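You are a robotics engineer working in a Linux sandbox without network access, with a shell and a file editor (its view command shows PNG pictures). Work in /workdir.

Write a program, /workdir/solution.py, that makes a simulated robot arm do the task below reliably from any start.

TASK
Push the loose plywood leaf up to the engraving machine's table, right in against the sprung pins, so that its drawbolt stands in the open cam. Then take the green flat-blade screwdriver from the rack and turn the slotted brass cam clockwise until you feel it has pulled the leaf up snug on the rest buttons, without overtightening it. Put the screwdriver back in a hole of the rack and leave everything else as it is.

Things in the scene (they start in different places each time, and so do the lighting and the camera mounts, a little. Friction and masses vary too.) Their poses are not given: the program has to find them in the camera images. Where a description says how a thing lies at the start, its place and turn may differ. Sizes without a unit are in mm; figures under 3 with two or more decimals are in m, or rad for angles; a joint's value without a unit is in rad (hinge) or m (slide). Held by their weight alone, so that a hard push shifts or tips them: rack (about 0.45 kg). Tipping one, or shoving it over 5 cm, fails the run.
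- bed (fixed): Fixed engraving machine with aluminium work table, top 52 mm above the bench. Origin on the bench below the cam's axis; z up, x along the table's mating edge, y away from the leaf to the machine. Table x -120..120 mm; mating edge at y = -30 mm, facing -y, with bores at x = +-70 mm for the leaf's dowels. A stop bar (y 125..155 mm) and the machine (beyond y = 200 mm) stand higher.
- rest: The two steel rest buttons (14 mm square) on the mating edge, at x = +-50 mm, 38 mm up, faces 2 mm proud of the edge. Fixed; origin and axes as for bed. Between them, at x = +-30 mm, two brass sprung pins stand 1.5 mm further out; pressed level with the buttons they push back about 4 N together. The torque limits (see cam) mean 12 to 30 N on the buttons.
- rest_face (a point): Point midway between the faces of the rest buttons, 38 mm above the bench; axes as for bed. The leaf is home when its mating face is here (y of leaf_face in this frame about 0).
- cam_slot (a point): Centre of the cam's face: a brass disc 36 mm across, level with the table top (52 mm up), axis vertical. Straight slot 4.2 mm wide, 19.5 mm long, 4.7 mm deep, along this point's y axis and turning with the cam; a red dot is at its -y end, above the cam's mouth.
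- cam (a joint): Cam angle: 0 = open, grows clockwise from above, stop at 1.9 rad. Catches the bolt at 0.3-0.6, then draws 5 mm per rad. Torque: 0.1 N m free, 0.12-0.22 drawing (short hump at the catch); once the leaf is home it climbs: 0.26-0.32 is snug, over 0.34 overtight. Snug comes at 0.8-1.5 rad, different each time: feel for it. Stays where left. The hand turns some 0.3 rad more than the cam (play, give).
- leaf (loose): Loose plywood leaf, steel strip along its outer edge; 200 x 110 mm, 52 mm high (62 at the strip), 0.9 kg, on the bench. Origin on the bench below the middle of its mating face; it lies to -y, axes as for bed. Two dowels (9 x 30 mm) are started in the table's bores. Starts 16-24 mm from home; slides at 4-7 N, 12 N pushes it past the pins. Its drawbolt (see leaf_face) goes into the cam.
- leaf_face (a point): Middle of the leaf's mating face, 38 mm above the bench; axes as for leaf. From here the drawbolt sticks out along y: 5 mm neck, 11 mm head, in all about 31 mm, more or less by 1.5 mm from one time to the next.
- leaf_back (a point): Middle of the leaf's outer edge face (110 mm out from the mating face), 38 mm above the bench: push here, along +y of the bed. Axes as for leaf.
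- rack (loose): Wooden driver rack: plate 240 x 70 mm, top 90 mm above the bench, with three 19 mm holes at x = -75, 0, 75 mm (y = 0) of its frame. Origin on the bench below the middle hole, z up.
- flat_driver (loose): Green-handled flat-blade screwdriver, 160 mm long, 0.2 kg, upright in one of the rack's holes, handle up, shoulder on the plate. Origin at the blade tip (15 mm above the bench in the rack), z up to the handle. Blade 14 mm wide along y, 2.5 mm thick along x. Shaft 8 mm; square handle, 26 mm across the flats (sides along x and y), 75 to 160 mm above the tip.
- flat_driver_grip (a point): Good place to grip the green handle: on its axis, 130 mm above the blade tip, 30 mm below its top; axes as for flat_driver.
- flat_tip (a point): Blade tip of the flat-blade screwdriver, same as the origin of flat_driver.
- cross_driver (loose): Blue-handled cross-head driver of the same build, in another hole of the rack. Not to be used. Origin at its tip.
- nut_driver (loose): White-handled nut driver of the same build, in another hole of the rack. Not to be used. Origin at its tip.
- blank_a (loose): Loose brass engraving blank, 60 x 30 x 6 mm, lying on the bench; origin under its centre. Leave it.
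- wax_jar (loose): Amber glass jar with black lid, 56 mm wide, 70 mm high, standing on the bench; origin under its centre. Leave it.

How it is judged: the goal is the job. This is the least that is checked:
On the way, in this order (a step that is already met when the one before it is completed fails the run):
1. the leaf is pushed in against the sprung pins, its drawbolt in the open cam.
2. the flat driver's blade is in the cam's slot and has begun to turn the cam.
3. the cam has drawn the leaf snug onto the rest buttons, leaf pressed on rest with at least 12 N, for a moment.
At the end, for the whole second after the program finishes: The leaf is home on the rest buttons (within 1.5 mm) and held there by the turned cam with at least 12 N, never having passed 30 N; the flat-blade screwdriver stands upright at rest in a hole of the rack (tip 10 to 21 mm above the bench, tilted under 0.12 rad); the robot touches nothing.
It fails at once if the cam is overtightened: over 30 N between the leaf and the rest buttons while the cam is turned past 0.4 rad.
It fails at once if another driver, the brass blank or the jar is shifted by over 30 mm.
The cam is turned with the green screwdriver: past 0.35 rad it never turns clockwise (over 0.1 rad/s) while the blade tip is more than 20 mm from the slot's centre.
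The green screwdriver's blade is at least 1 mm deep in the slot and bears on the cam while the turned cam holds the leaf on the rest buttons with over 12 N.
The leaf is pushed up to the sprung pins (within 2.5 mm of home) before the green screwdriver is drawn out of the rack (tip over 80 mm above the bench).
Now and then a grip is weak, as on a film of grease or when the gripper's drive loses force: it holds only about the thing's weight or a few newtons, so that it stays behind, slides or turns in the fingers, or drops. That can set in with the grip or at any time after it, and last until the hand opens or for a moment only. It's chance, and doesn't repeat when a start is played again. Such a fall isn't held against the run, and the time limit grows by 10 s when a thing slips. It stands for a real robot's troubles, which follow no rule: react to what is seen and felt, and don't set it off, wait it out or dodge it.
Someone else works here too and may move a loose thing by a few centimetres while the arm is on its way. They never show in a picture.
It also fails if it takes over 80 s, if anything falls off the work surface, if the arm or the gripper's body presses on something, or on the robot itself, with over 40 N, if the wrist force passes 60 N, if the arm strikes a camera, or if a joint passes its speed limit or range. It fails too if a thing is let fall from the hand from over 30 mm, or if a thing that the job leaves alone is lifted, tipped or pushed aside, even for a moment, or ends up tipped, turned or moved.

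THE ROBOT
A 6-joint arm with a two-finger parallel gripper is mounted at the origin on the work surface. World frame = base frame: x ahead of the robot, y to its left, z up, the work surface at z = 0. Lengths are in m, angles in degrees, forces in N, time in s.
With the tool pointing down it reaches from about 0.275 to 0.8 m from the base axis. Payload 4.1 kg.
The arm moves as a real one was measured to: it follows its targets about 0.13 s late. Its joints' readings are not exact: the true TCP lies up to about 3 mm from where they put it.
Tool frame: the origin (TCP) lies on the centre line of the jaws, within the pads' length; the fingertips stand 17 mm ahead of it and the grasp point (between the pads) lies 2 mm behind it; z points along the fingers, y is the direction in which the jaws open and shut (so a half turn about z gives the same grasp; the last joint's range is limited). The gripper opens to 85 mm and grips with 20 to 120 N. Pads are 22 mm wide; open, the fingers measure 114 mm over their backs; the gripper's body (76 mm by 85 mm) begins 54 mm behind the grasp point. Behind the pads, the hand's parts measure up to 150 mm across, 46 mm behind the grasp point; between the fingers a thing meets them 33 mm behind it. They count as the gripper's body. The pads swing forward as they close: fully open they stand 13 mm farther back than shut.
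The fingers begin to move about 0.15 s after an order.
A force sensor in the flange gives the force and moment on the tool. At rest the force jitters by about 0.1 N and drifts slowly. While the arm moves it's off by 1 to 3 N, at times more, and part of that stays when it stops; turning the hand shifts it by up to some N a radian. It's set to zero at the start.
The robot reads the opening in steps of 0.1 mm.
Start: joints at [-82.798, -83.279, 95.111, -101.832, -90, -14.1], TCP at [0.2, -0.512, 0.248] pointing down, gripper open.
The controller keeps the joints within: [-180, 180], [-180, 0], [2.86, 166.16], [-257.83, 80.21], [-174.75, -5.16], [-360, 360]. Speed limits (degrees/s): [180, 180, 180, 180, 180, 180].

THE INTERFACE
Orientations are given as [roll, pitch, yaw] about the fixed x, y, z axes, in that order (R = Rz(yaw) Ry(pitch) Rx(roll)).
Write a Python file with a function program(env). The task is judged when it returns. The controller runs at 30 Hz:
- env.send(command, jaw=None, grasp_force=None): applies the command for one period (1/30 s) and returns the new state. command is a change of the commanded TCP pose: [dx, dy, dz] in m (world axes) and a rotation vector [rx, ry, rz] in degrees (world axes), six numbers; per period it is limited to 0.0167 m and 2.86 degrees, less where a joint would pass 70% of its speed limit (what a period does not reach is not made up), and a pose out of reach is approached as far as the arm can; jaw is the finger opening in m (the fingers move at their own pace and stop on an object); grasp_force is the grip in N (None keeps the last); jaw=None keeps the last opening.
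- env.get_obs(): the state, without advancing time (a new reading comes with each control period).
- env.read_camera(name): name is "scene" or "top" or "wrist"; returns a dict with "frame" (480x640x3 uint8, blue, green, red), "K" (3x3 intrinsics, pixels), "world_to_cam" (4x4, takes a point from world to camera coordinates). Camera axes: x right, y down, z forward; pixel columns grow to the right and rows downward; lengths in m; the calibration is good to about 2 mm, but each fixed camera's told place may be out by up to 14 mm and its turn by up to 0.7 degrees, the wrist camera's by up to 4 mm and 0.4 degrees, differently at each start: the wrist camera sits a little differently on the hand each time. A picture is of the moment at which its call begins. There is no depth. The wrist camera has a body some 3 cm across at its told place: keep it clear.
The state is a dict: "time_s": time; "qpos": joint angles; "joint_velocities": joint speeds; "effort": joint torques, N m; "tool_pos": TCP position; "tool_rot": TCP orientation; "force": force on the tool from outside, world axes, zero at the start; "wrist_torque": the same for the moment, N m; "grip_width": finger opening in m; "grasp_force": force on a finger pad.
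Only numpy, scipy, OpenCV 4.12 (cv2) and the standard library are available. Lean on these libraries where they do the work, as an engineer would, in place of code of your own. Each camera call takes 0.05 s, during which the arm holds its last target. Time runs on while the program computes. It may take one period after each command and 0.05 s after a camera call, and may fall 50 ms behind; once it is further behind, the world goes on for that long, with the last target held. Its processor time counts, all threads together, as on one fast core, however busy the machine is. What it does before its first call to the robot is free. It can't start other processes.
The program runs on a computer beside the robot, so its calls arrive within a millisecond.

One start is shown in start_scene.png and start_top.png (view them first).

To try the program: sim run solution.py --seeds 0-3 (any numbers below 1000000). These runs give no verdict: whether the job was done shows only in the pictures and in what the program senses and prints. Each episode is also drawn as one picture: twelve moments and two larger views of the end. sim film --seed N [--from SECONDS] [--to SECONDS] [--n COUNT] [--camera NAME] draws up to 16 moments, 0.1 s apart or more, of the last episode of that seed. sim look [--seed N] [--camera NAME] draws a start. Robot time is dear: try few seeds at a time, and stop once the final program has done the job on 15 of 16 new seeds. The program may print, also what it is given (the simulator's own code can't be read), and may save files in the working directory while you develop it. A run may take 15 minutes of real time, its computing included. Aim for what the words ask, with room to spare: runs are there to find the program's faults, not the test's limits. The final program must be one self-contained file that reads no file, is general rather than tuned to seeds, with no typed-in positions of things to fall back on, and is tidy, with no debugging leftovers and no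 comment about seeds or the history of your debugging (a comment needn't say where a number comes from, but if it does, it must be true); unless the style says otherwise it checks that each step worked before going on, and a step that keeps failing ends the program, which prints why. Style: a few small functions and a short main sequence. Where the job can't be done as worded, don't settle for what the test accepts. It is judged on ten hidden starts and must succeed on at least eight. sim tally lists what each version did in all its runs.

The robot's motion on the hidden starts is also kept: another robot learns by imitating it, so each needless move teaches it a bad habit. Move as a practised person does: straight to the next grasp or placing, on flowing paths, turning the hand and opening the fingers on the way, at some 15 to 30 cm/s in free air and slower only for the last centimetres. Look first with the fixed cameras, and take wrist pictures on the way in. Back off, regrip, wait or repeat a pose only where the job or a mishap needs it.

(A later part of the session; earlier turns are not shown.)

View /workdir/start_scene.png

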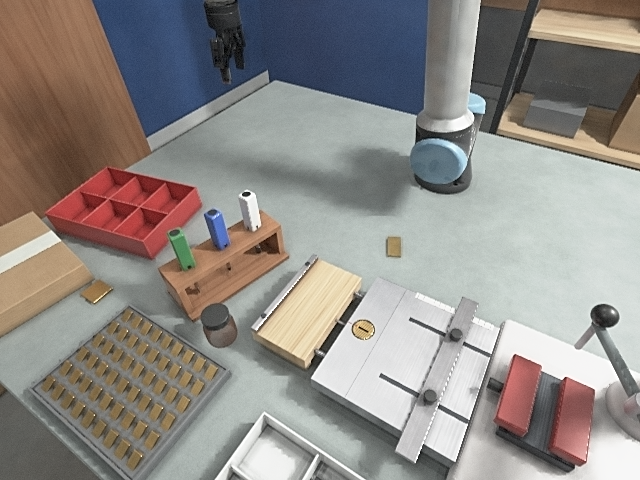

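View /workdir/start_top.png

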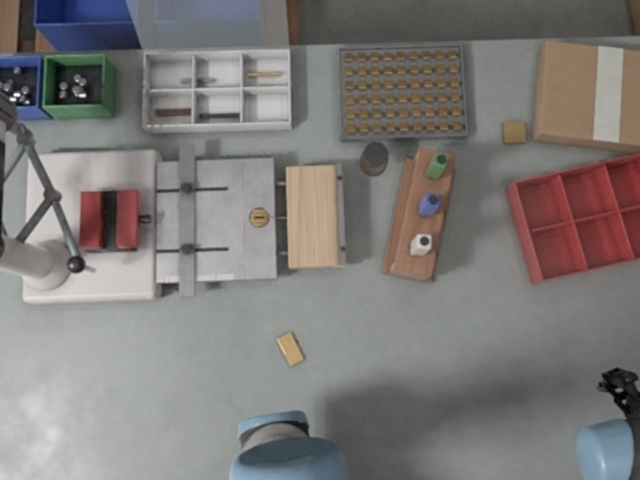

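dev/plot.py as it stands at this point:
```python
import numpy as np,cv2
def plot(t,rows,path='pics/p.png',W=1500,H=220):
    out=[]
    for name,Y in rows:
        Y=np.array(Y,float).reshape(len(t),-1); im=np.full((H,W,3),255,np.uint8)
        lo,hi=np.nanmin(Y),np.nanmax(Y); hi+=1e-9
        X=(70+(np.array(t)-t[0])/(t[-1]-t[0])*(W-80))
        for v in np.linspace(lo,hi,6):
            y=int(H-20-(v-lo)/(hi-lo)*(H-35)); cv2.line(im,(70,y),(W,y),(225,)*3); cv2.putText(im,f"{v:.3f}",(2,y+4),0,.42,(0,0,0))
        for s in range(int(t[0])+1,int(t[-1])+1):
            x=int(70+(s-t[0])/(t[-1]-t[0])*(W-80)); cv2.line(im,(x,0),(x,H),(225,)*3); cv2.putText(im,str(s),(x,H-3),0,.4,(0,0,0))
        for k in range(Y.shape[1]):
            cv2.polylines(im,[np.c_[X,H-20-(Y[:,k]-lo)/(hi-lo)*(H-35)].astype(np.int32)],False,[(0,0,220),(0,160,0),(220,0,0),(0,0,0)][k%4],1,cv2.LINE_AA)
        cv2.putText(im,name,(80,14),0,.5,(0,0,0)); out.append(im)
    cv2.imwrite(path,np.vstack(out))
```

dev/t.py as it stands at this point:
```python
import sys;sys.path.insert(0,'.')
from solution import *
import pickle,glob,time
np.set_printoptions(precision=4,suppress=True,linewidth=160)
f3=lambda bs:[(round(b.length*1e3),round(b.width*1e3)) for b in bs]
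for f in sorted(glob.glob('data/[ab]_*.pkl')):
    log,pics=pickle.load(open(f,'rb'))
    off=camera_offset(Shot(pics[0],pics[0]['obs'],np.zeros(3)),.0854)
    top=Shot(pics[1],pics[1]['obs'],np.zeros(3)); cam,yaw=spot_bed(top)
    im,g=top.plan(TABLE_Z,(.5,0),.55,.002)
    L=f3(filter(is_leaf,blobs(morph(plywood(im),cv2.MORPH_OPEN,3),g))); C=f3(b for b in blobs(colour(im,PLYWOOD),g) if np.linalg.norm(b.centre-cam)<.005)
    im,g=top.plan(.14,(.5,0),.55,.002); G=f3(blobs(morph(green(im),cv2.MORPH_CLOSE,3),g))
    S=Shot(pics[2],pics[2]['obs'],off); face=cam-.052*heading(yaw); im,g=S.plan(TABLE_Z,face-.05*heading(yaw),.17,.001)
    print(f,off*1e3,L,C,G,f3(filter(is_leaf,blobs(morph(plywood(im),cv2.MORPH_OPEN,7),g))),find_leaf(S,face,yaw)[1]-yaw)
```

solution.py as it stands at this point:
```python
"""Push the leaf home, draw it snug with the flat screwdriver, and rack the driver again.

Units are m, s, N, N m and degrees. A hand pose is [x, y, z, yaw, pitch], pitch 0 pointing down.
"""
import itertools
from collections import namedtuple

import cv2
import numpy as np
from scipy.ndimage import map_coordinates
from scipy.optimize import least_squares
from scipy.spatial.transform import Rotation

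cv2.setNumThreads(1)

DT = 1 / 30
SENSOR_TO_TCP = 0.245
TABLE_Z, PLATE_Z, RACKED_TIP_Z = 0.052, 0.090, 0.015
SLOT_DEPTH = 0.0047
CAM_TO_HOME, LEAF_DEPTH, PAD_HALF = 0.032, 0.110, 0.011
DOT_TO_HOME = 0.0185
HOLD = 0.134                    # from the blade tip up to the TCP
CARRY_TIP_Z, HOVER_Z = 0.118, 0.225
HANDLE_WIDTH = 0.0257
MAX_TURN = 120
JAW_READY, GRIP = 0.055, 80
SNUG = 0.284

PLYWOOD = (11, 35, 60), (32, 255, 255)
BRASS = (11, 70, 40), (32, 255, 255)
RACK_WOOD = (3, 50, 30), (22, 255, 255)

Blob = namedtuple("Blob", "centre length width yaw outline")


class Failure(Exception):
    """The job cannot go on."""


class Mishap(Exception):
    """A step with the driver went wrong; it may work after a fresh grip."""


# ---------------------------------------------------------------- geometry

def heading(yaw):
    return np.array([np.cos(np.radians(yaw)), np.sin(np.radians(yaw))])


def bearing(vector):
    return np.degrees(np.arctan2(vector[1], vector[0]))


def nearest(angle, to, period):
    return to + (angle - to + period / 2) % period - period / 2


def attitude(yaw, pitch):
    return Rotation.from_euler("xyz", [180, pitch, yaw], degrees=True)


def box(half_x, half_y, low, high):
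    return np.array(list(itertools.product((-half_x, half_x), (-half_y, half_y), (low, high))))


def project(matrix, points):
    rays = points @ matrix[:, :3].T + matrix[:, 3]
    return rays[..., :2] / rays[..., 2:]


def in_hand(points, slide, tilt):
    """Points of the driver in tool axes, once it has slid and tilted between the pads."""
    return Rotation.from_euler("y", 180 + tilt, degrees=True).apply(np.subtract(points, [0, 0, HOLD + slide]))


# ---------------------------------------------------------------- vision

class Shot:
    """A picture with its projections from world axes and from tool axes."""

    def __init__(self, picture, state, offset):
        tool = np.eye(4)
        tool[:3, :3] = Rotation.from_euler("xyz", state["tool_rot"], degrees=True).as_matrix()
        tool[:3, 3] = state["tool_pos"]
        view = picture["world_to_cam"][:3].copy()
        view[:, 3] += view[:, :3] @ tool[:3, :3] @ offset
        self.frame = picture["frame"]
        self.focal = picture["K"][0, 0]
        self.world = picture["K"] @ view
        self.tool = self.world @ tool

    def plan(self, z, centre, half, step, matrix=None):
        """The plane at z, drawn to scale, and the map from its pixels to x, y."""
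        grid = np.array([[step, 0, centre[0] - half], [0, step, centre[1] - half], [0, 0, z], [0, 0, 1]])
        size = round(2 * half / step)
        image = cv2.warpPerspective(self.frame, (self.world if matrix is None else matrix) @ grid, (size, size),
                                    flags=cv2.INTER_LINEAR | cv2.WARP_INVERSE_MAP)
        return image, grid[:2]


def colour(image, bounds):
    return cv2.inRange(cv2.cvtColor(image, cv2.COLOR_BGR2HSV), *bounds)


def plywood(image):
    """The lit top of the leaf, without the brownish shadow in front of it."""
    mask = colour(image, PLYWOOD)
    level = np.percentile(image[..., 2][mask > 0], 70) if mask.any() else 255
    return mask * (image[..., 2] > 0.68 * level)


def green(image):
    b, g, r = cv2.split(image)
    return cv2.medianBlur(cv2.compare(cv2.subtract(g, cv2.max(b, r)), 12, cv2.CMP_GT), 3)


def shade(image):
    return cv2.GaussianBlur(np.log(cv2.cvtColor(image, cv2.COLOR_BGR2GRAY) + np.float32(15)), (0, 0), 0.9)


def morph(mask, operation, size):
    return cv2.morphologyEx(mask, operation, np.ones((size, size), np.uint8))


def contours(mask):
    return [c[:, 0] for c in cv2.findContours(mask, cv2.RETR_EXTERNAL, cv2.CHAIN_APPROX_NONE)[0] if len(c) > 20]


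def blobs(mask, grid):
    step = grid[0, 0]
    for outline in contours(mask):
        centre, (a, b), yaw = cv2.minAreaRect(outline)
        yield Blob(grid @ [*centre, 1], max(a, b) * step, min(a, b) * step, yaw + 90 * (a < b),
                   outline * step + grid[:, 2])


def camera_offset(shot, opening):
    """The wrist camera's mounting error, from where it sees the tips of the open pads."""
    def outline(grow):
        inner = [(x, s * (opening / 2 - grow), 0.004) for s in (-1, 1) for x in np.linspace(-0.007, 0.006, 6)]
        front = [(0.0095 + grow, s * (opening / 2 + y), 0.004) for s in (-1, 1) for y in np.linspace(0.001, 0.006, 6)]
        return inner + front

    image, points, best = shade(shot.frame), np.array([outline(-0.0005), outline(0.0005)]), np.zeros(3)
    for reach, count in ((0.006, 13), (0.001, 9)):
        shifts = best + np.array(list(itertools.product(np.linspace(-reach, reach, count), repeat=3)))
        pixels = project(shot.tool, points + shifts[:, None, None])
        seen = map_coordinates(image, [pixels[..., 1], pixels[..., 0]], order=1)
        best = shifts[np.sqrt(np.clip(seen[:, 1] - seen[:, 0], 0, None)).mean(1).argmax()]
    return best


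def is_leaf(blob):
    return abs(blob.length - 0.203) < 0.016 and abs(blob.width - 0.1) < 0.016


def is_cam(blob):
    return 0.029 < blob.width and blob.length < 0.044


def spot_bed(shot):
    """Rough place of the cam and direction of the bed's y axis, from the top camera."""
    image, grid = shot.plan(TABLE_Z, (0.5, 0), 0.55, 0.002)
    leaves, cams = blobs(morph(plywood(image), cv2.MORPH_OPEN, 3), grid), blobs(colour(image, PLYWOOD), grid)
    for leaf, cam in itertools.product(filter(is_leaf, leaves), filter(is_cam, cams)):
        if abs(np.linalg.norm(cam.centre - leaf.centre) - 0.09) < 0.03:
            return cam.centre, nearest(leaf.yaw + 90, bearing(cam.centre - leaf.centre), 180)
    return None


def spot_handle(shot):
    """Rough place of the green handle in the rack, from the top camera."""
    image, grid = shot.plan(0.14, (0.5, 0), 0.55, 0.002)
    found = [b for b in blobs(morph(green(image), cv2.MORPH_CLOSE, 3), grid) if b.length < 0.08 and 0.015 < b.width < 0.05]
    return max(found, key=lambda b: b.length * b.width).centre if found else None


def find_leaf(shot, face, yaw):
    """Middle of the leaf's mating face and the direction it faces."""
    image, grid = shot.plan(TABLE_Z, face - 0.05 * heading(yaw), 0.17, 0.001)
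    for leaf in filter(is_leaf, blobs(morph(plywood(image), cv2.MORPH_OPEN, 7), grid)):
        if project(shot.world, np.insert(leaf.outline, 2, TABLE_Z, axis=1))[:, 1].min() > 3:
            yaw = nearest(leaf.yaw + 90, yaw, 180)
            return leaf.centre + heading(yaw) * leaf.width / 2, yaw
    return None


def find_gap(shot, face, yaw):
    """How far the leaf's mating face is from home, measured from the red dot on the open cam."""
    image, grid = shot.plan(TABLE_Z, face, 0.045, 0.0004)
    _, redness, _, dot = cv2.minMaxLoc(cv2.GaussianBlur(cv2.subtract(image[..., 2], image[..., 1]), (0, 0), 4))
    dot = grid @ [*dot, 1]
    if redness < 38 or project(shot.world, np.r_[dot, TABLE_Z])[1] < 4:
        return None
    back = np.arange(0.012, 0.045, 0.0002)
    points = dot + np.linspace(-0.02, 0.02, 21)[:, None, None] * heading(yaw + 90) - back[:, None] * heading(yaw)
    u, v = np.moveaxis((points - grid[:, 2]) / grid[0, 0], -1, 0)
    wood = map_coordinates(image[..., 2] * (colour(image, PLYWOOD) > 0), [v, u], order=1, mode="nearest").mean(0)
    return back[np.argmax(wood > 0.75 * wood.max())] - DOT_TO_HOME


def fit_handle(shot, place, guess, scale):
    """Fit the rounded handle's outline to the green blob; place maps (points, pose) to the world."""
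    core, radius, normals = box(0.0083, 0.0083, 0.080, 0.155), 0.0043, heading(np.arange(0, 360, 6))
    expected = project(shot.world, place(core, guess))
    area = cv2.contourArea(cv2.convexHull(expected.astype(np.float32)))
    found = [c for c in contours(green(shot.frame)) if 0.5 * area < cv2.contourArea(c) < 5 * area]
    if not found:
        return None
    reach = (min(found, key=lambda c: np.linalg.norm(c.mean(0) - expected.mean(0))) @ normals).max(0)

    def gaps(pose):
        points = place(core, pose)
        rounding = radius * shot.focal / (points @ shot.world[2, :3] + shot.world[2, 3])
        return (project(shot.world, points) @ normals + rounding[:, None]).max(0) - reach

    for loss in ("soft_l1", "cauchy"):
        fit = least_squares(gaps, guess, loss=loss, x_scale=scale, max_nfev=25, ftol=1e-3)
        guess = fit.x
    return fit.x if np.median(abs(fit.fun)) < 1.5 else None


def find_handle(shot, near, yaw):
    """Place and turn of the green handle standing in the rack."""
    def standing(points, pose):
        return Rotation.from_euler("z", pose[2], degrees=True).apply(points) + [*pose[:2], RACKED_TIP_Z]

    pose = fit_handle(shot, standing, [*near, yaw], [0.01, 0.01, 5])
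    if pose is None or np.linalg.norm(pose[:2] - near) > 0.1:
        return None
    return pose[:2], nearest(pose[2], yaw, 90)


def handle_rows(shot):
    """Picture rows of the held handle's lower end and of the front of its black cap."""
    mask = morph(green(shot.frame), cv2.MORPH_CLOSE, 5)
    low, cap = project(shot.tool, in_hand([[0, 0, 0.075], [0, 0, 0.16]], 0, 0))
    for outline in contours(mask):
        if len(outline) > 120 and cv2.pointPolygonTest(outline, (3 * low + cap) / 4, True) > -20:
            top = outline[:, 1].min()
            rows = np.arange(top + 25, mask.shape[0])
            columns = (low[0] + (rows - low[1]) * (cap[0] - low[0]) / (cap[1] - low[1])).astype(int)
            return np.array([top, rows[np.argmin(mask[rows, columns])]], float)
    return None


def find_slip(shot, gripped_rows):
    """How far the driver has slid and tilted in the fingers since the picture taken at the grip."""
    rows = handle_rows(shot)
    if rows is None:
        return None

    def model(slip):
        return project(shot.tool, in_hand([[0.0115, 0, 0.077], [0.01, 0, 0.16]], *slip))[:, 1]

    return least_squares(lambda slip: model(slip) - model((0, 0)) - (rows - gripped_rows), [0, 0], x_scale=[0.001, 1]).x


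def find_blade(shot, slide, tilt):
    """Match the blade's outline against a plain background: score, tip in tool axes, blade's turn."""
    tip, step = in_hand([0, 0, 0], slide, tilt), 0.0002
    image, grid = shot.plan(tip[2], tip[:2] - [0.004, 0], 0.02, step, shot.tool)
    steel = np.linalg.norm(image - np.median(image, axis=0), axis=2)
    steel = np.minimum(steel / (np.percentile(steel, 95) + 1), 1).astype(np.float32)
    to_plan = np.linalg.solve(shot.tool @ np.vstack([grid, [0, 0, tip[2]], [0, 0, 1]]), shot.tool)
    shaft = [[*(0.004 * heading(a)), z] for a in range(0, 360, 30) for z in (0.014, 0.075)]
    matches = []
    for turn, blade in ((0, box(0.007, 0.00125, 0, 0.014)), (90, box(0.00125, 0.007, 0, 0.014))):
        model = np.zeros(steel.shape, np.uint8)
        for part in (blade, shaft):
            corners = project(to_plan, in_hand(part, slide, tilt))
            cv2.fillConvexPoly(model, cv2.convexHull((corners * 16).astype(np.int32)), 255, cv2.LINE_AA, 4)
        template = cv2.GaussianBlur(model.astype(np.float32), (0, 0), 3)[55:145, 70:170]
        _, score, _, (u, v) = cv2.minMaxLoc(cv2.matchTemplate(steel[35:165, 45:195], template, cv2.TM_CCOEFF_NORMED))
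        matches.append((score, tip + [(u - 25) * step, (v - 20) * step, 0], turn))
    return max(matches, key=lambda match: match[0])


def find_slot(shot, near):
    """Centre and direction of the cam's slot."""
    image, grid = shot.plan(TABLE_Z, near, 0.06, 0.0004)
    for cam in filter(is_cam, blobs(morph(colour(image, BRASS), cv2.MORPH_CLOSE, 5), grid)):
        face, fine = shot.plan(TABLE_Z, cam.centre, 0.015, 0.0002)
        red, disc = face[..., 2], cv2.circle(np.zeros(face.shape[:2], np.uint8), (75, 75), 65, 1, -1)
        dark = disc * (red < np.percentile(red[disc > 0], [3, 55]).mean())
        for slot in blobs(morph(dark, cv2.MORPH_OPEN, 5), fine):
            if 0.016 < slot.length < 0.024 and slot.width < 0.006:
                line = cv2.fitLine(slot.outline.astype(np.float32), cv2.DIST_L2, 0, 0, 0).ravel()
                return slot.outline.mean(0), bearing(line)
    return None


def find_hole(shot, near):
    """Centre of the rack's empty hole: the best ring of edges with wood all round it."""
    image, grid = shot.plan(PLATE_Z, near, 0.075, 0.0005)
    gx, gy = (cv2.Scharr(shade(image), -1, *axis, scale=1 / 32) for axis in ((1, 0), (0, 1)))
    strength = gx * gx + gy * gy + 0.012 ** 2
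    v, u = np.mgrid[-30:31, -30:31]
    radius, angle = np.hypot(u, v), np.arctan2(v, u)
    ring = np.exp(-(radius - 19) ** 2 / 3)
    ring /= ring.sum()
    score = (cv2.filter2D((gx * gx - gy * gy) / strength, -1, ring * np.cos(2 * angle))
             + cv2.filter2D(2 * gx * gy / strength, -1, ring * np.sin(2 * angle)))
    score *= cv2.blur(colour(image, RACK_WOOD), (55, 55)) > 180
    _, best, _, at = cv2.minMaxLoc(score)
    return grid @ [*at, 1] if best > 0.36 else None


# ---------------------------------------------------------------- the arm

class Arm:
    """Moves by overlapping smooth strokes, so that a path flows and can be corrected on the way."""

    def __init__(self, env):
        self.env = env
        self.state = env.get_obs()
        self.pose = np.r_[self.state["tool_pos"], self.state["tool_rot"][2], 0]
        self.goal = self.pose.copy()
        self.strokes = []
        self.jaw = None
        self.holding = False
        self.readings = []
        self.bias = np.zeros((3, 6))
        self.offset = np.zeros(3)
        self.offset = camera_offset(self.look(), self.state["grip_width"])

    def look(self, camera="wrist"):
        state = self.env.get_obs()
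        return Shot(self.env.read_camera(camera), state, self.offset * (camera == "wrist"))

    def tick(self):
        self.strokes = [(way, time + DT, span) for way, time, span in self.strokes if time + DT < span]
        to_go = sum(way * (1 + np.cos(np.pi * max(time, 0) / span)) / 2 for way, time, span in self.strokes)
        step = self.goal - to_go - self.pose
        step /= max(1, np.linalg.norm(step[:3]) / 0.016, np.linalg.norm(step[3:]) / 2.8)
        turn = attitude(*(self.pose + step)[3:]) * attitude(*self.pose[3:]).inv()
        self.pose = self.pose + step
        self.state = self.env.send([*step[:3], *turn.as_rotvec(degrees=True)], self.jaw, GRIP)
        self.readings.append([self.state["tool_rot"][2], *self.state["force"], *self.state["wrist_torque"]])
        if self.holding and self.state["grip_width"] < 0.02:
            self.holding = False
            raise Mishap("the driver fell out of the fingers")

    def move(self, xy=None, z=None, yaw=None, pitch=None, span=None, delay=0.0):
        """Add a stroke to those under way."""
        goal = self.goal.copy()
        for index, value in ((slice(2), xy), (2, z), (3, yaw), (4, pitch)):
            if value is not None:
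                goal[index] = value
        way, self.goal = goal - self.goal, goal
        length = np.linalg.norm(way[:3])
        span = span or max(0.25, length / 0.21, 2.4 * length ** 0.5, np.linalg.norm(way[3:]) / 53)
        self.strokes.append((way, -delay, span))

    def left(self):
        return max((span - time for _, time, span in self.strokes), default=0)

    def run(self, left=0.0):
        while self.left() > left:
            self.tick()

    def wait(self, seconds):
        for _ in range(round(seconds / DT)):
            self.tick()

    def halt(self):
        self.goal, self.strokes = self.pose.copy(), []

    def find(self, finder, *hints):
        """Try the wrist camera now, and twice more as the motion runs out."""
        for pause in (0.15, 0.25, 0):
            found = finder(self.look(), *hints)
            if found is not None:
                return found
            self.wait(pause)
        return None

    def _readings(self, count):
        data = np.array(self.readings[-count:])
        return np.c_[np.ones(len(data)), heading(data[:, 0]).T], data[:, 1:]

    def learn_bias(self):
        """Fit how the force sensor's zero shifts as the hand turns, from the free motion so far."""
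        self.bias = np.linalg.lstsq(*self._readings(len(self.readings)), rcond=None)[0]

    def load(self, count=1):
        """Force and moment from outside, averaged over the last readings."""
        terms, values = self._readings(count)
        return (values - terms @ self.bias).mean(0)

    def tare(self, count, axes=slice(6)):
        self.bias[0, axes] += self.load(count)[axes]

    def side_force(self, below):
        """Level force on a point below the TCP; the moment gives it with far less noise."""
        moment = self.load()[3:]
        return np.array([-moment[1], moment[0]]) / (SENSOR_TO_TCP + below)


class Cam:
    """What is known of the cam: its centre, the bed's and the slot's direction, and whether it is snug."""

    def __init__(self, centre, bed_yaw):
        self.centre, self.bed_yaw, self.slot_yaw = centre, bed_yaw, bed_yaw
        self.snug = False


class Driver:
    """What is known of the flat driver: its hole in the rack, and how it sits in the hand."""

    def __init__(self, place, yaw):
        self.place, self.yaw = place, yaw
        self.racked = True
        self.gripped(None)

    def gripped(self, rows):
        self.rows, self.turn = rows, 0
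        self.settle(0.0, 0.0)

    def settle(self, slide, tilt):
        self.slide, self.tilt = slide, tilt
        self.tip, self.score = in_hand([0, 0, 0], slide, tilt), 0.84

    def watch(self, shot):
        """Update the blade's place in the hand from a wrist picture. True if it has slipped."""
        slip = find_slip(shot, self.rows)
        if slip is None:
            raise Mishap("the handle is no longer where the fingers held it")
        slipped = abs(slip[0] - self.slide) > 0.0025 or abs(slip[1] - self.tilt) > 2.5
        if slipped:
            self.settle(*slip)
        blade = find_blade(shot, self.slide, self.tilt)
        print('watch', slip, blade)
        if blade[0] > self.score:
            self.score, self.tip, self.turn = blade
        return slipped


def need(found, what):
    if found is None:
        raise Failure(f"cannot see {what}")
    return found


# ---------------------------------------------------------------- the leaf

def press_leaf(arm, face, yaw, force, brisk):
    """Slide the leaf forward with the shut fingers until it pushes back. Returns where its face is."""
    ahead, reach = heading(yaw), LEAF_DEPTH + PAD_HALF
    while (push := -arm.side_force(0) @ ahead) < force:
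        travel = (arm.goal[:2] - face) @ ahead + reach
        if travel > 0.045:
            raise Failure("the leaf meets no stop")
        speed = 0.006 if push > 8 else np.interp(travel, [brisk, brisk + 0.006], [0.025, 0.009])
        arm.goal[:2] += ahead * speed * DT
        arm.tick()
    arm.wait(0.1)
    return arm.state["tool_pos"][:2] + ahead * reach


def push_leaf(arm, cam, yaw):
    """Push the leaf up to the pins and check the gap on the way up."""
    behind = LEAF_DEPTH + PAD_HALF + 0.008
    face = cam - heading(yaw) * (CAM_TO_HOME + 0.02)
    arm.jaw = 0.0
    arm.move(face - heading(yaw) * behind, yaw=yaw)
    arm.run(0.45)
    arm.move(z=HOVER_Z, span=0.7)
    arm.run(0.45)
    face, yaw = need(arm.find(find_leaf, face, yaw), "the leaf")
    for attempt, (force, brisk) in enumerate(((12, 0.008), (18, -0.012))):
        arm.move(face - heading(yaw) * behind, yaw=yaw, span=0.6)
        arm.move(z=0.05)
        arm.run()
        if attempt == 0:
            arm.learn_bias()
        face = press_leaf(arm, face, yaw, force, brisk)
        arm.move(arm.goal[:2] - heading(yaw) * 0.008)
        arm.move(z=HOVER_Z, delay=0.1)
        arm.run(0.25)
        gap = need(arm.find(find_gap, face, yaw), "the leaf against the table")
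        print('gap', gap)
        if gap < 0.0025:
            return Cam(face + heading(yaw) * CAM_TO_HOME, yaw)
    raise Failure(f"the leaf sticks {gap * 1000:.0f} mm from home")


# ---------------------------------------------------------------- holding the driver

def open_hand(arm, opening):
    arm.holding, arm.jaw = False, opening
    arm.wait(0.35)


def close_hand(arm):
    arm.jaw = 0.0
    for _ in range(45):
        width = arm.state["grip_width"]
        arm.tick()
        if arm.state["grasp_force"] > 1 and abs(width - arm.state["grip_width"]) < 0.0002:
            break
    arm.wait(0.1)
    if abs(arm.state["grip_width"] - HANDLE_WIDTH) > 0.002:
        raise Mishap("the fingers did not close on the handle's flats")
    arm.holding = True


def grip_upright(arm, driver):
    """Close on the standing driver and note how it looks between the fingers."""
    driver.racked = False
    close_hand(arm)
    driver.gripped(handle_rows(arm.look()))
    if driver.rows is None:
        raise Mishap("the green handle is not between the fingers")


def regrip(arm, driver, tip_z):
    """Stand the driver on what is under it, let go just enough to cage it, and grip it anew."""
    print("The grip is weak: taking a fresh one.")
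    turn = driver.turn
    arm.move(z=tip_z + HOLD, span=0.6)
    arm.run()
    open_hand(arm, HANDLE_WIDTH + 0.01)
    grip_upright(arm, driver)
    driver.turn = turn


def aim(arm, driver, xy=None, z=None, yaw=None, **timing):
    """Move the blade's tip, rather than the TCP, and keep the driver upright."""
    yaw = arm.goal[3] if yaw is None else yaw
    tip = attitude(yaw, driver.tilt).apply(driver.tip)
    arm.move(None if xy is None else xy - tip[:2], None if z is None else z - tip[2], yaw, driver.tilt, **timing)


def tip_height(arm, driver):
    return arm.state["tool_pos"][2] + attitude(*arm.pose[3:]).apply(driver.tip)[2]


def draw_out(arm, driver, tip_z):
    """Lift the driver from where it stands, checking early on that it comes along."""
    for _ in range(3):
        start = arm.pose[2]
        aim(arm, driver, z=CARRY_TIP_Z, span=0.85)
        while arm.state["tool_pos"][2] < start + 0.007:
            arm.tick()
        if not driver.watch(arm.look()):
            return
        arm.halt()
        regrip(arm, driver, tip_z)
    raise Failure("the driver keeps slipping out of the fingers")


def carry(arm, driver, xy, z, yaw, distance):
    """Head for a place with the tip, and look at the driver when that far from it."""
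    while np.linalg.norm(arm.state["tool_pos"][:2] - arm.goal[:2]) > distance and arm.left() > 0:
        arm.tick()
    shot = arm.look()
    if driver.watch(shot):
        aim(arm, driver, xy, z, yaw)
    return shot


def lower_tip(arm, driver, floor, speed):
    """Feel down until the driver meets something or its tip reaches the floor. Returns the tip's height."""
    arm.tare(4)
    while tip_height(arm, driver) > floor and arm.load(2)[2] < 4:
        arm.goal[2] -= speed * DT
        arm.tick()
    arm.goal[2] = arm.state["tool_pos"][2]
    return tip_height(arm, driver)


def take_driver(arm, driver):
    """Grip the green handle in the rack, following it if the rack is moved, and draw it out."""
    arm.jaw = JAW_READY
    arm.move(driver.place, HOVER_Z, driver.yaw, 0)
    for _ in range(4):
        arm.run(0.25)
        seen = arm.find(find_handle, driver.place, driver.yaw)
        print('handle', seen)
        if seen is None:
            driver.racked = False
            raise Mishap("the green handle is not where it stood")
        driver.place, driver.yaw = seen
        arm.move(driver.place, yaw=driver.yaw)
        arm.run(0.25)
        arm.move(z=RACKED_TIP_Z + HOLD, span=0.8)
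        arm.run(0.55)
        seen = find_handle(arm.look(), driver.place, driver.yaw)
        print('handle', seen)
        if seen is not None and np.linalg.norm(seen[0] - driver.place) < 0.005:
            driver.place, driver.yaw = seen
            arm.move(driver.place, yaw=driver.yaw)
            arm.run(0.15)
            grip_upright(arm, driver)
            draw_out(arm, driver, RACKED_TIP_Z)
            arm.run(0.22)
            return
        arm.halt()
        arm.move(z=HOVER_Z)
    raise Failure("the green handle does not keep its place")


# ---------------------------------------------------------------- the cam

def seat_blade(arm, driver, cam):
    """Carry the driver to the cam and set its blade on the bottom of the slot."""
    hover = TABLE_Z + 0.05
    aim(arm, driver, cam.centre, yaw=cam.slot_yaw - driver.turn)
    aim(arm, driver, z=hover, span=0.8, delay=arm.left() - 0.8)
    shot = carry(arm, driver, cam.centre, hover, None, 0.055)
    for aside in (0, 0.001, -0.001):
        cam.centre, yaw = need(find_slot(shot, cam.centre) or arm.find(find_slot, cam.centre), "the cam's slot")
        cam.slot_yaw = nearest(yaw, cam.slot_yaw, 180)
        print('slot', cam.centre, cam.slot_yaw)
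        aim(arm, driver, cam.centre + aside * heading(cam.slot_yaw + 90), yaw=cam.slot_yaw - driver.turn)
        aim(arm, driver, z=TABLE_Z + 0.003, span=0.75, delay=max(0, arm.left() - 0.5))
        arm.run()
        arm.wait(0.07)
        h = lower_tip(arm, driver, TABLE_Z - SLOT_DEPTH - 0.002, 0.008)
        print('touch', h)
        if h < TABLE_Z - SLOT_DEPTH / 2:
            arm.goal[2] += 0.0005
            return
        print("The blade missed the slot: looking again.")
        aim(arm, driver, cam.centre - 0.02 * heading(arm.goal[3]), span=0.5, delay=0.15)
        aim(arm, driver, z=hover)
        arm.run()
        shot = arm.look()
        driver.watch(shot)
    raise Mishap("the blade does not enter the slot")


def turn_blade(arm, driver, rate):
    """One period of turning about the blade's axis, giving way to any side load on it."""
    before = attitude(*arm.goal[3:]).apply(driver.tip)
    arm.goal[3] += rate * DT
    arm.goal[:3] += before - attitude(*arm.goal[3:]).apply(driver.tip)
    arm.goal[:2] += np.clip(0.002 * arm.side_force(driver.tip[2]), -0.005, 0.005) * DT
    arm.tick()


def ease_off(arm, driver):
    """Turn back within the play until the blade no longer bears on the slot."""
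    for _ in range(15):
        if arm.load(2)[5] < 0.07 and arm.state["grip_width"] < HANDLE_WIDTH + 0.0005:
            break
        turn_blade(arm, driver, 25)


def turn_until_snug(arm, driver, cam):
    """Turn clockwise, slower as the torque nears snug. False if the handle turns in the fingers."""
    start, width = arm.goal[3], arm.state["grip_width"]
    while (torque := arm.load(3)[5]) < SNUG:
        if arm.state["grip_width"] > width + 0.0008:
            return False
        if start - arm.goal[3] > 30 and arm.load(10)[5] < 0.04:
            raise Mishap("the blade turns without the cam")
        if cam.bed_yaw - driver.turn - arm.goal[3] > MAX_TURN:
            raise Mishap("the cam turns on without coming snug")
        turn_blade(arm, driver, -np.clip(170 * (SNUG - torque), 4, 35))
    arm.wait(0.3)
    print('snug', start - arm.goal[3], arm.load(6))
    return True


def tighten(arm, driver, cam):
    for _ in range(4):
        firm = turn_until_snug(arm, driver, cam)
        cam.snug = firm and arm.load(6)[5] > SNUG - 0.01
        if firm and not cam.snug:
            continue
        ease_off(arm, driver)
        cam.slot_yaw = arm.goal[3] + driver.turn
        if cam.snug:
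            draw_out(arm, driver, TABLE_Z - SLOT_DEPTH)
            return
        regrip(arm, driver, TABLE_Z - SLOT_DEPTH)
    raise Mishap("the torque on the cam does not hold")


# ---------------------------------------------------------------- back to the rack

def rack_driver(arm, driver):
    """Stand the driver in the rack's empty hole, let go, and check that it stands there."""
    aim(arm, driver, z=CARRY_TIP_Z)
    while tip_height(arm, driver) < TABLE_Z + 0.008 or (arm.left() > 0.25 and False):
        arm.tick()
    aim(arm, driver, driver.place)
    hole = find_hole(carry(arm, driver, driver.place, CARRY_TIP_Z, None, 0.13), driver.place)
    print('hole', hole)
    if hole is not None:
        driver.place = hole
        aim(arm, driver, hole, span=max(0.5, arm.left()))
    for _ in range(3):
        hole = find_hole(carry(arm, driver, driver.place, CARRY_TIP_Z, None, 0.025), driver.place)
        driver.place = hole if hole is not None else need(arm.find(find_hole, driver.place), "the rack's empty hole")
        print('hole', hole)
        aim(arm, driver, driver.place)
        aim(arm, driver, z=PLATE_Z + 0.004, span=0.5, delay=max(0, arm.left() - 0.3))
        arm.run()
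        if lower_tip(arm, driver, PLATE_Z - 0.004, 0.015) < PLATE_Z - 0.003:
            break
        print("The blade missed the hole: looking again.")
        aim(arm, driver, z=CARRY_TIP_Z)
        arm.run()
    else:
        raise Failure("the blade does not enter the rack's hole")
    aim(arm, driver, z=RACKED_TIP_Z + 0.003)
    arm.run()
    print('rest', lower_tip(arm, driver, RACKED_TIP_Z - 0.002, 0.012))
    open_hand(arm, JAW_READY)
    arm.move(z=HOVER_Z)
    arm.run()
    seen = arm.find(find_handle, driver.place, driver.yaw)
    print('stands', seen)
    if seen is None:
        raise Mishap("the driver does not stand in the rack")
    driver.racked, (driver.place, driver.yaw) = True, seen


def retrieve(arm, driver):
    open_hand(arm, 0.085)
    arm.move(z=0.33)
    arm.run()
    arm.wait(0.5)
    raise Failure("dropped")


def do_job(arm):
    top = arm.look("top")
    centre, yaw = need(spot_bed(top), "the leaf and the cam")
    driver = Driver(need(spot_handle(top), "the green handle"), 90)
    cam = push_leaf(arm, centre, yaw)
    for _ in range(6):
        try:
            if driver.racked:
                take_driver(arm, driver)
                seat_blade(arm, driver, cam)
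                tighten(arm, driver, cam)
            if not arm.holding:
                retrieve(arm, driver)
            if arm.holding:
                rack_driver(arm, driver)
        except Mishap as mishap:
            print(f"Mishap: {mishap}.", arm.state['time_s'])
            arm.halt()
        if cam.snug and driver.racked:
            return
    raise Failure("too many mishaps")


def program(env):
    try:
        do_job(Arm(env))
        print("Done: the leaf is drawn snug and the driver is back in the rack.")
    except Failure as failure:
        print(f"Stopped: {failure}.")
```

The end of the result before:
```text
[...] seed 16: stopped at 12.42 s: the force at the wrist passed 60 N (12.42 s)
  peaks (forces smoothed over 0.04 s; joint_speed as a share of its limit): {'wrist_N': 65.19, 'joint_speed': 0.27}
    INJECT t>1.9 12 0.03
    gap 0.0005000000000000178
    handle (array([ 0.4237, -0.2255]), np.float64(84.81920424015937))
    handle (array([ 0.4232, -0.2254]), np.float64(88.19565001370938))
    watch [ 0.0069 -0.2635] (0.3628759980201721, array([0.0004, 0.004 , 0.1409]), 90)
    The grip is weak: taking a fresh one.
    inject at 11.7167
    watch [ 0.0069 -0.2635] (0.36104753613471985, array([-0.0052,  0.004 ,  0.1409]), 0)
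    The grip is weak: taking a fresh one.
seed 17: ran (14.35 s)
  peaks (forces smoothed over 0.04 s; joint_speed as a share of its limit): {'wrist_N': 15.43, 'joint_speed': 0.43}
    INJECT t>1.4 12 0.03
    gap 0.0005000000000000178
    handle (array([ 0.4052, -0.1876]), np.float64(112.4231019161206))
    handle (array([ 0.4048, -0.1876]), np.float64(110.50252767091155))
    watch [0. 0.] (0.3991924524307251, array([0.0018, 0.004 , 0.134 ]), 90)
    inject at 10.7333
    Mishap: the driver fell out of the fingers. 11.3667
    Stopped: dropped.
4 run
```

```bash
cd /workdir; cat > dev/t.py <<'E'
import sys;sys.path.insert(0,'.');sys.path.insert(0,'dev')
from solution import *
from plot import plot
import pickle,glob,time,os
ims=[]
for s in (14,15,17):
    log,pics=pickle.load(open(f'data/d_{s}.pkl','rb')); ims.append(np.hstack([p['frame'] for p in pics[-3:]]))
cv2.imwrite('pics/a.png',np.vstack(ims)); print(os.path.exists('data/d_16.pkl'))
E
python3 dev/t.py
```

View /workdir/pics/a.png

```text
False
```

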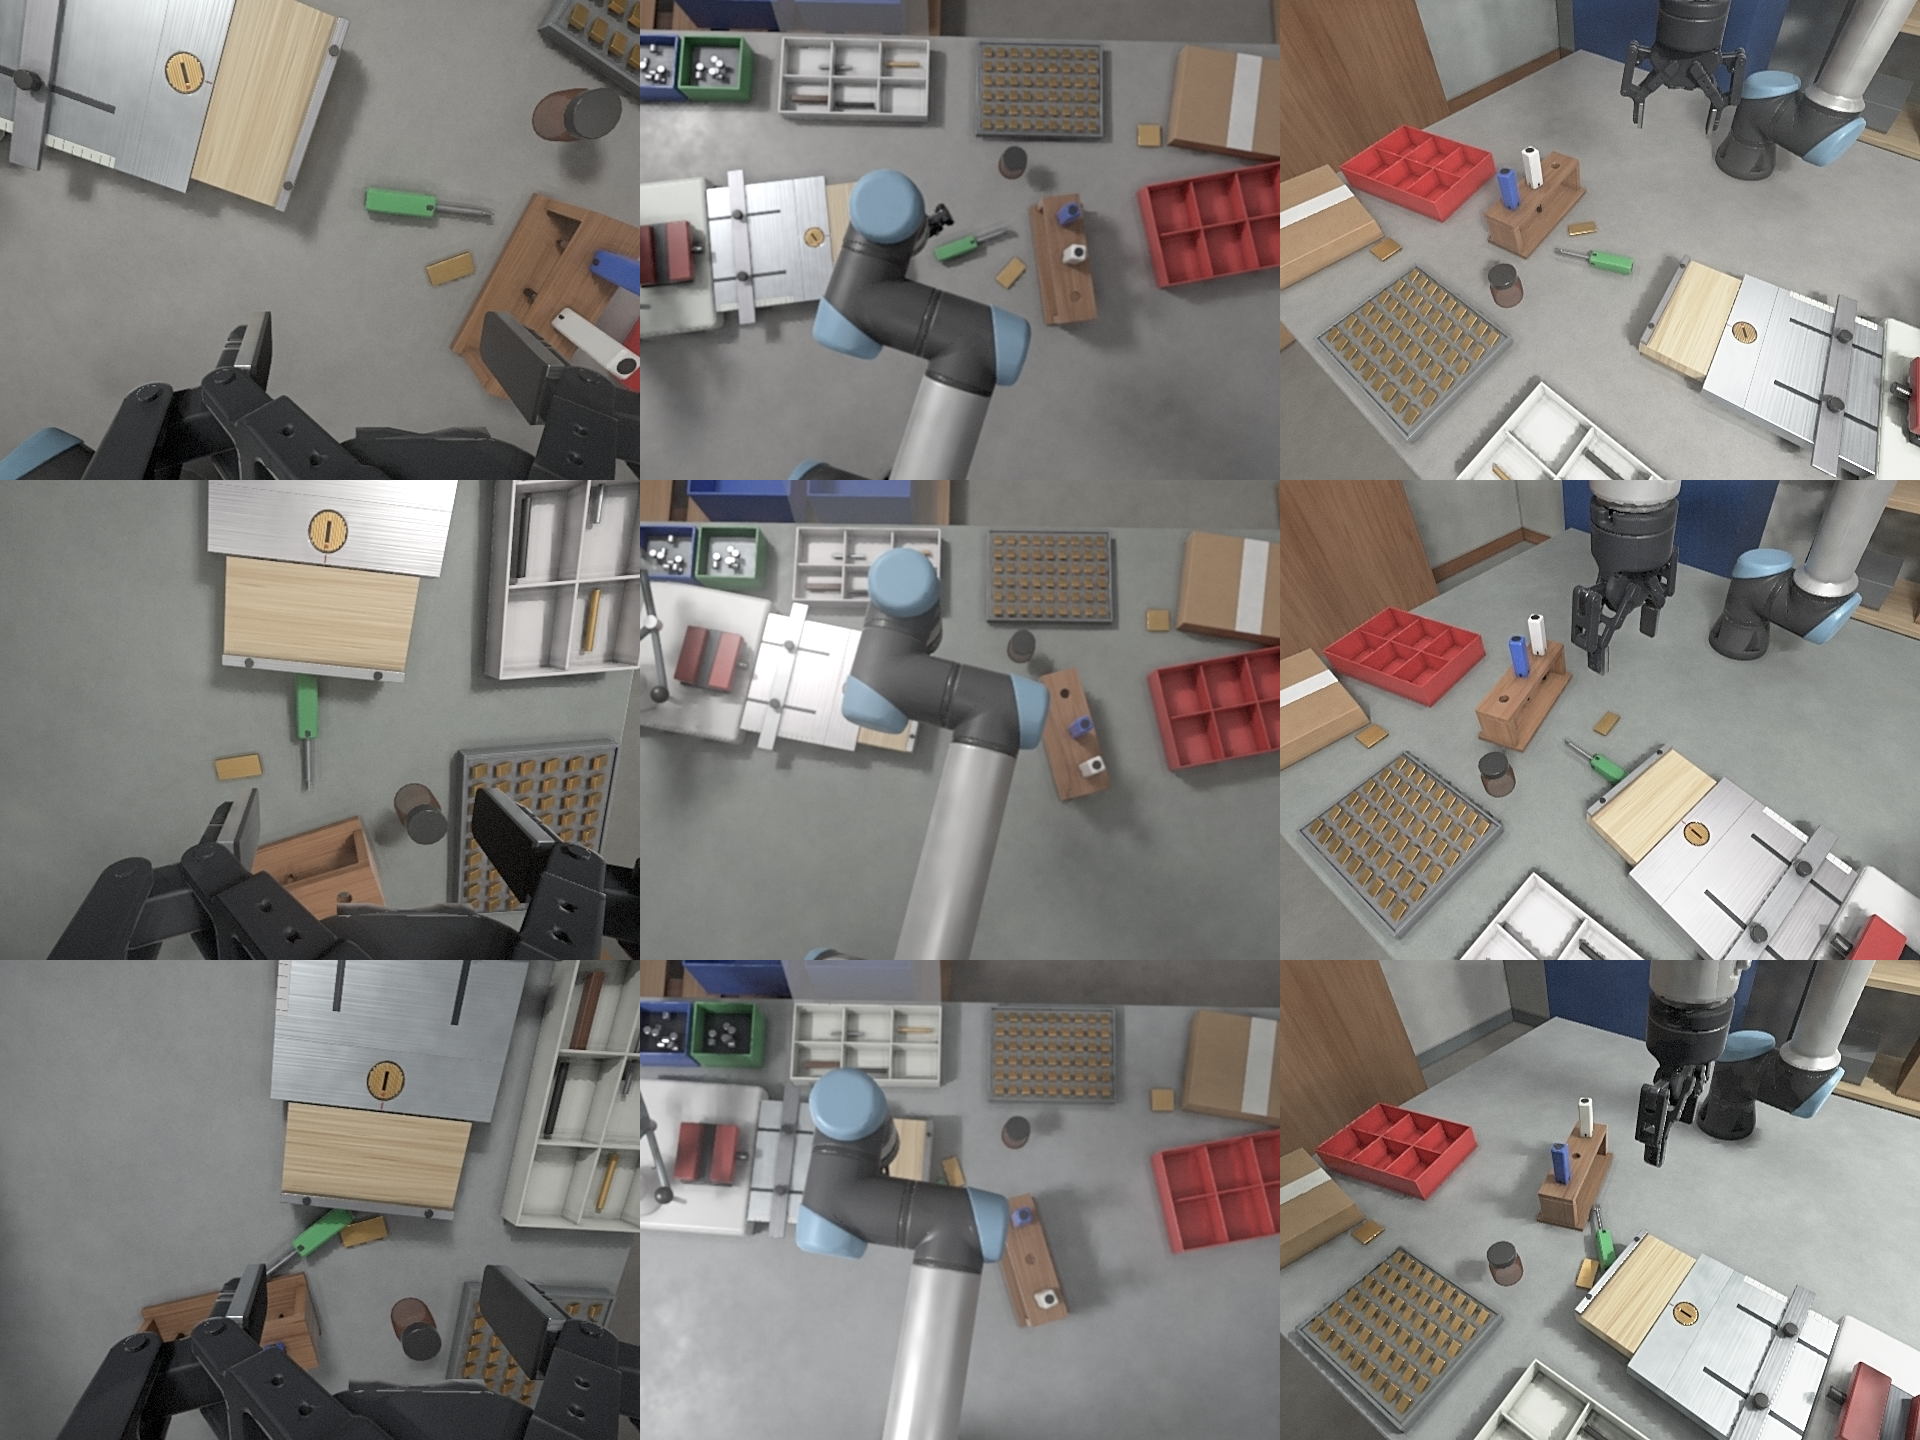

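```bash
cd /workdir; python3 - <<'E'
s=open('solution.py').read()
def sub(a,b,n=1):
    global s
    assert s.count(a)>=1,a
    s=s.replace(a,b)
def between(a,b,new):
    global s
    i=s.index(a); j=s.index(b) if b else len(s); s=s[:i]+new+s[j:]
between('def spot_handle','def find_leaf','''def spot_handle(shot, z):
    """Rough place of the green handle at about that height, from a fixed camera."""
    image, grid = shot.plan(z, (0.5, 0), 0.55, 0.002)
    found = [b for b in blobs(morph(green(image), cv2.MORPH_CLOSE, 3), grid) if b.length < 0.12 and 0.015 < b.width < 0.06]
    return max(found, key=lambda b: b.length * b.width).centre if found else None


''')
between('def fit_handle','def handle_rows','''def find_handle(shot, near, yaw):
    """Place and turn of the green handle standing in the rack, by fitting its rounded outline."""
    core, radius, normals = box(0.0083, 0.0083, 0.080, 0.155), 0.0043, heading(np.arange(0, 360, 6))

    def corners(pose):
        return Rotation.from_euler("z", pose[2], degrees=True).apply(core) + [*pose[:2], RACKED_TIP_Z]

    def gaps(pose, reach):
        points = corners(pose)
        rounding = radius * shot.focal / (points @ shot.world[2, :3] + shot.world[2, 3])
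        return (project(shot.world, points) @ normals + rounding[:, None]).max(0) - reach

    for outline in contours(green(shot.frame)):
        if cv2.contourArea(outline) < 600:
            continue
        pose = [*near, yaw]
        for loss in ("soft_l1", "cauchy"):
            fit = least_squares(gaps, pose, args=[(outline @ normals).max(0)], loss=loss,
                                x_scale=[0.01, 0.01, 5], max_nfev=25, ftol=1e-3)
            pose = fit.x
        if np.median(abs(fit.fun)) < 1.2 and np.linalg.norm(pose[:2] - near) < 0.1:
            return pose[:2], nearest(pose[2], yaw, 90)
    return None


def find_fallen(shot, near):
    """A driver lying on the bench or the table: its handle's shoulder, where it points, what it lies on."""
    found = []
    for floor in (0, TABLE_Z):
        image, grid = shot.plan(floor + 0.02, near, 0.3, 0.001)
        found += [(abs(b.width - 0.026), b, floor, image, grid) for b in blobs(green(image), grid)
                  if 0.05 < b.length < 0.11 and 0.018 < b.width < 0.04]
    if not found:
        return None
    _, handle, floor, image, grid = min(found, key=lambda entry: entry[0])

    def shaft_contrast(yaw):
        along = handle.centre + (handle.length / 2 + np.linspace(0.005, 0.065, 30))[:, None] * heading(yaw)
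        points = along + np.arange(-0.012, 0.0121, 0.001)[:, None, None] * heading(yaw + 90)
        profile = np.median(sample(shade(image), grid, points), axis=1)
        return abs(profile[6:-6] - (profile[0] + profile[-1]) / 2).mean()

    yaw = max((handle.yaw, handle.yaw + 180), key=shaft_contrast)
    return handle.centre + heading(yaw) * handle.length / 2, yaw, floor


''')
sub('''def camera_offset(''','''def sample(image, grid, points):
    u, v = np.moveaxis((points - grid[:, 2]) / grid[0, 0], -1, 0)
    return map_coordinates(image, [v, u], order=1, mode="nearest")


def camera_offset(''')
sub('''    u, v = np.moveaxis((points - grid[:, 2]) / grid[0, 0], -1, 0)
    wood = map_coordinates(image[..., 2] * (colour(image, PLYWOOD) > 0), [v, u], order=1, mode="nearest").mean(0)''','''    wood = sample(image[..., 2] * (colour(image, PLYWOOD) > 0), grid, points).mean(0)''')
sub("def find_blade(shot, slide, tilt):","def find_blade(shot, tip, tilt):")
sub("    tip, step = in_hand([0, 0, 0], slide, tilt), 0.0002\n","    step = 0.0002\n")
sub("project(to_plan, in_hand(part, slide, tilt))","project(to_plan, tip + in_hand(part, -HOLD, tilt))")
sub("        self.goal = self.pose.copy()\n        self.strokes = []","        self.start, self.goal = self.pose.copy(), self.pose.copy()\n        self.strokes = []")
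between('class Driver:','def need(','''class Driver:
    """What is known of the flat driver: its hole in the rack, and how it sits in the hand."""

    def __init__(self, place, yaw):
        self.place, self.yaw, self.racked = place, yaw, True
        self.rows, self.turn = None, 0
        self.shift(0, 0)

    def shift(self, slide, tilt):
        self.slide, self.tilt = slide, tilt
        self.tip, self.score = in_hand([0, 0, 0], slide, tilt), 0.84

    def watch(self, shot):
        """Update the blade's place in the hand from a wrist picture. True if it has slipped."""
        slip = (self.slide, self.tilt) if self.rows is None else find_slip(shot, self.rows)
        if slip is None:
            raise Mishap("the handle is no longer where the fingers held it")
        slipped = abs(slip[0] - self.slide) > 0.0025 or abs(slip[1] - self.tilt) > 2.5
        if slipped:
            self.shift(*slip)
        blade = find_blade(shot, self.tip, self.tilt)
        print('watch', slip, blade)
        if blade[0] > self.score:
            self.score, self.tip, self.turn = blade
        return slipped


''')
between('def grip_upright','def aim(','''def grip_upright(arm, driver):
    """Close on the standing driver and note how it looks between the fingers."""
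    driver.racked = False
    close_hand(arm)
    driver.shift(0, 0)
    driver.rows, driver.turn = handle_rows(arm.look()), 0
    if driver.rows is None:
        raise Mishap("the green handle is not between the fingers")


def regrip(arm, driver, tip_z):
    """Stand the driver on what is under it, open just enough to cage it, and grip it anew."""
    print("The grip is weak: taking a fresh one.")
    arm.halt()
    arm.wait(0.2)
    driver.watch(arm.look())
    arm.move(z=min(arm.goal[2], arm.goal[2] + tip_z + 0.002 - tip_height(arm, driver)))
    arm.run()
    arm.move(z=tip_z + HOLD, span=0.3, delay=0.2)
    open_hand(arm, HANDLE_WIDTH + 0.01)
    arm.run(0.15)
    grip_upright(arm, driver)


''')
sub("        arm.halt()\n        regrip(","        regrip(")
sub('''def carry(arm, driver, xy, z, yaw, distance):
    """Head for a place with the tip, and look at the driver when that far from it."""''','''def look_on_way(arm, driver, distance, xy, z):
    """Take a picture that far from the goal, and aim the tip afresh if the driver has slipped."""''')
sub("aim(arm, driver, xy, z, yaw)\n    return shot","aim(arm, driver, xy, z)\n    return shot")
sub("carry(arm, driver, cam.centre, hover, None, 0.055)",'''look_on_way(arm, driver, 0.055, cam.centre, hover)''')
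sub("carry(arm, driver, driver.place, CARRY_TIP_Z, None, 0.13)","look_on_way(arm, driver, 0.13, driver.place, CARRY_TIP_Z)")
sub("carry(arm, driver, driver.place, CARRY_TIP_Z, None, 0.025)","look_on_way(arm, driver, 0.025, driver.place, CARRY_TIP_Z)")
sub(" - driver.turn",""); sub(" + driver.turn","")
sub('''-0.001):
        cam.centre, yaw''','''-0.001):
        if driver.turn:
            raise Mishap("the blade is crosswise in the hand")
        cam.centre, yaw''')
sub(" or (arm.left() > 0.25 and False)","")
sub("    for _ in range(3):\n        hole =","    for aside in (0, 0.003, -0.003):\n        hole =")
sub("        aim(arm, driver, driver.place)\n        aim(arm, driver, z=PLATE","        aim(arm, driver, driver.place + aside * heading(arm.goal[3]))\n        aim(arm, driver, z=PLATE")
sub('''    arm.move(z=HOVER_Z)
    arm.run()
    seen = arm.find(find_handle, driver.place, driver.yaw)''','''    arm.move(z=HOVER_Z)
    if driver.tilt:
        arm.move(pitch=0, delay=0.4)
    arm.run(0.05)
    seen = arm.find(find_handle, driver.place, arm.goal[3] - driver.turn)''')
between('def retrieve','def do_job','''# ---------------------------------------------------------------- after a fall

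def search(arm, driver):
    """Look for the driver that is not in the hand. Returns how it lies, or None if it stands in the rack."""
    open_hand(arm, JAW_READY)
    arm.move(z=SEARCH_Z)
    arm.move(pitch=0, delay=0.4)
    arm.run()
    for place in (None, spot_handle(arm.look("scene"), 0.03), driver.place):
        arm.move(place)
        arm.run()
        shot = arm.look()
        standing = find_handle(shot, driver.place, driver.yaw)
        if standing is not None:
            driver.racked, (driver.place, driver.yaw) = True, standing
            return None
        fallen = find_fallen(shot, arm.goal[:2])
        if fallen is not None:
            return fallen
    raise Failure("cannot find the driver")


def pick_fallen(arm, fallen, yaw, pitch, grip_at, height):
    """Grip the lying handle that far from its shoulder. Returns the blade's tip, in the world."""
    shoulder, points, floor = fallen
    arm.jaw = 0.048
    arm.move(shoulder - 0.06 * heading(yaw), floor + 0.2, yaw)
    arm.run()
    shoulder, seen, floor = need(arm.find(find_fallen, shoulder), "the fallen driver")
    points = nearest(seen, points, 180)
    print('fallen', shoulder, seen, points, floor)
    arm.move(shoulder - grip_at * heading(points), yaw=nearest(points, yaw, 180), pitch=pitch)
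    arm.move(z=floor + height + 0.045, delay=0.3)
    arm.run()
    if feel_down(arm, 0.045, 0.02):
        raise Failure("the hand cannot reach the fallen driver")
    close_hand(arm)
    return np.r_[shoulder + 0.076 * heading(points), floor + 0.013]


def retrieve(arm, driver):
    """Pick up a fallen driver and bring it upright over its hole.

    Where it falls there is seldom room to tilt the hand, so it is first laid on the bare bench
    below the hand's start. There it is gripped at 45 degrees, and another 45 stand it up.
    """
    fallen = search(arm, driver)
    if fallen is None:
        return
    shoulder, points, floor = fallen
    print('found', fallen)
    yaw = nearest(points, bearing(shoulder - driver.place), 180)
    yaw = nearest(yaw, 45, 360)
    pick_fallen(arm, fallen, yaw, 0, 0.025, 0.024)
    spot, outward = arm.start[:2], arm.start[3]
    arm.move(z=HOVER_Z)
    arm.run(0.2)
    arm.move(spot, yaw=outward + round((yaw - points) / 180) % 2 * 180)
    arm.run(0.4)
    arm.move(z=0.045)
    arm.run()
    feel_down(arm, 0.022, 0.015)
    open_hand(arm, JAW_READY)
    arm.move(z=0.2)
    arm.run(0.6)
    tip = pick_fallen(arm, (spot + 0.025 * heading(outward), outward, 0), outward, -45, 0.052, 0.024)
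    driver.shift(0, 45)
    driver.rows, driver.tip = None, attitude(*arm.pose[3:]).inv().apply(tip - arm.state["tool_pos"])
    arm.move(z=0.3)
    arm.run(0.8)
    driver.watch(arm.look())
    aim(arm, driver, driver.place, 0.2, driver.yaw)
    arm.run(0.2)


''')
between('def lower_tip','def take_driver','''def feel_down(arm, distance, speed):
    """Go down slowly by that much at most. True if something was met on the way."""
    arm.tare(4)
    floor = arm.state["tool_pos"][2] - distance
    while arm.goal[2] > floor and arm.load(2)[2] < 4:
        arm.goal[2] -= speed * DT
        arm.tick()
    if arm.load(2)[2] < 4:
        arm.wait(0.1)
    arm.goal[2] = arm.state["tool_pos"][2]
    return arm.load(2)[2] >= 4


def lower_tip(arm, driver, floor, speed):
    """Feel down until the driver meets something or its tip reaches the floor. Returns the tip's height."""
    feel_down(arm, tip_height(arm, driver) - floor, speed)
    return tip_height(arm, driver)


''')
sub('spot_handle(top)','spot_handle(top, 0.14)')
sub("CARRY_TIP_Z, HOVER_Z = 0.118, 0.225","CARRY_TIP_Z, HOVER_Z, SEARCH_Z = 0.118, 0.225, 0.3")
sub("if lower_tip(arm, driver, PLATE_Z - 0.004, 0.015) < PLATE_Z - 0.003:","if not feel_down(arm, tip_height(arm, driver) - PLATE_Z + 0.005, 0.015):")
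open('solution.py','w').write(s)
E
cat > dev/t.py <<'E'
import sys;sys.path.insert(0,'.');sys.path.insert(0,'dev')
from solution import *
import pickle,glob,time,os
for s in (14,15,17):
    log,pics=pickle.load(open(f'data/d_{s}.pkl','rb'))
    off=camera_offset(Shot(pics[0],pics[0]['obs'],np.zeros(3)),.0854)
    S=Shot(pics[-3],pics[-3]['obs'],off); t=time.time()
    print(find_fallen(S,pics[-3]['obs']['tool_pos'][:2]),find_handle(S,np.array([.45,-.25]),90),spot_handle(Shot(pics[-1],pics[-1]['obs'],0*off),.03),time.time()-t)
    for i in (4,5): print(find_handle(Shot(pics[i],pics[i]['obs'],off),pics[6]['obs']['tool_pos'][:2]+.04,90))
E
python3 dev/t.py
```

```text
(array([ 0.51198829, -0.09142843]), 292.1094493865967, 0.052) None [ 0.50496552 -0.05841379] 0.060875892639160156
(array([ 0.39895751, -0.29762174]), np.float64(103.65355913589286))
(array([ 0.39899854, -0.29734232]), np.float64(102.45676695360117))
(array([ 0.53385685, -0.05397588]), 266.8201675415039, 0.052) None [ 0.54155737 -0.02886877] 0.03606438636779785
(array([ 0.56381189, -0.26154465]), np.float64(95.46205209622048))
(array([ 0.56254136, -0.25891579]), np.float64(94.98637266834066))
(array([ 0.49507253, -0.04108974]), 223.02506637573242, 0.052) None [ 0.53650006 -0.03149994] 0.03279256820678711
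(array([ 0.40519307, -0.18755035]), np.float64(112.42310176186032))
(array([ 0.404834 , -0.1876462]), np.float64(110.5463071940901))
```

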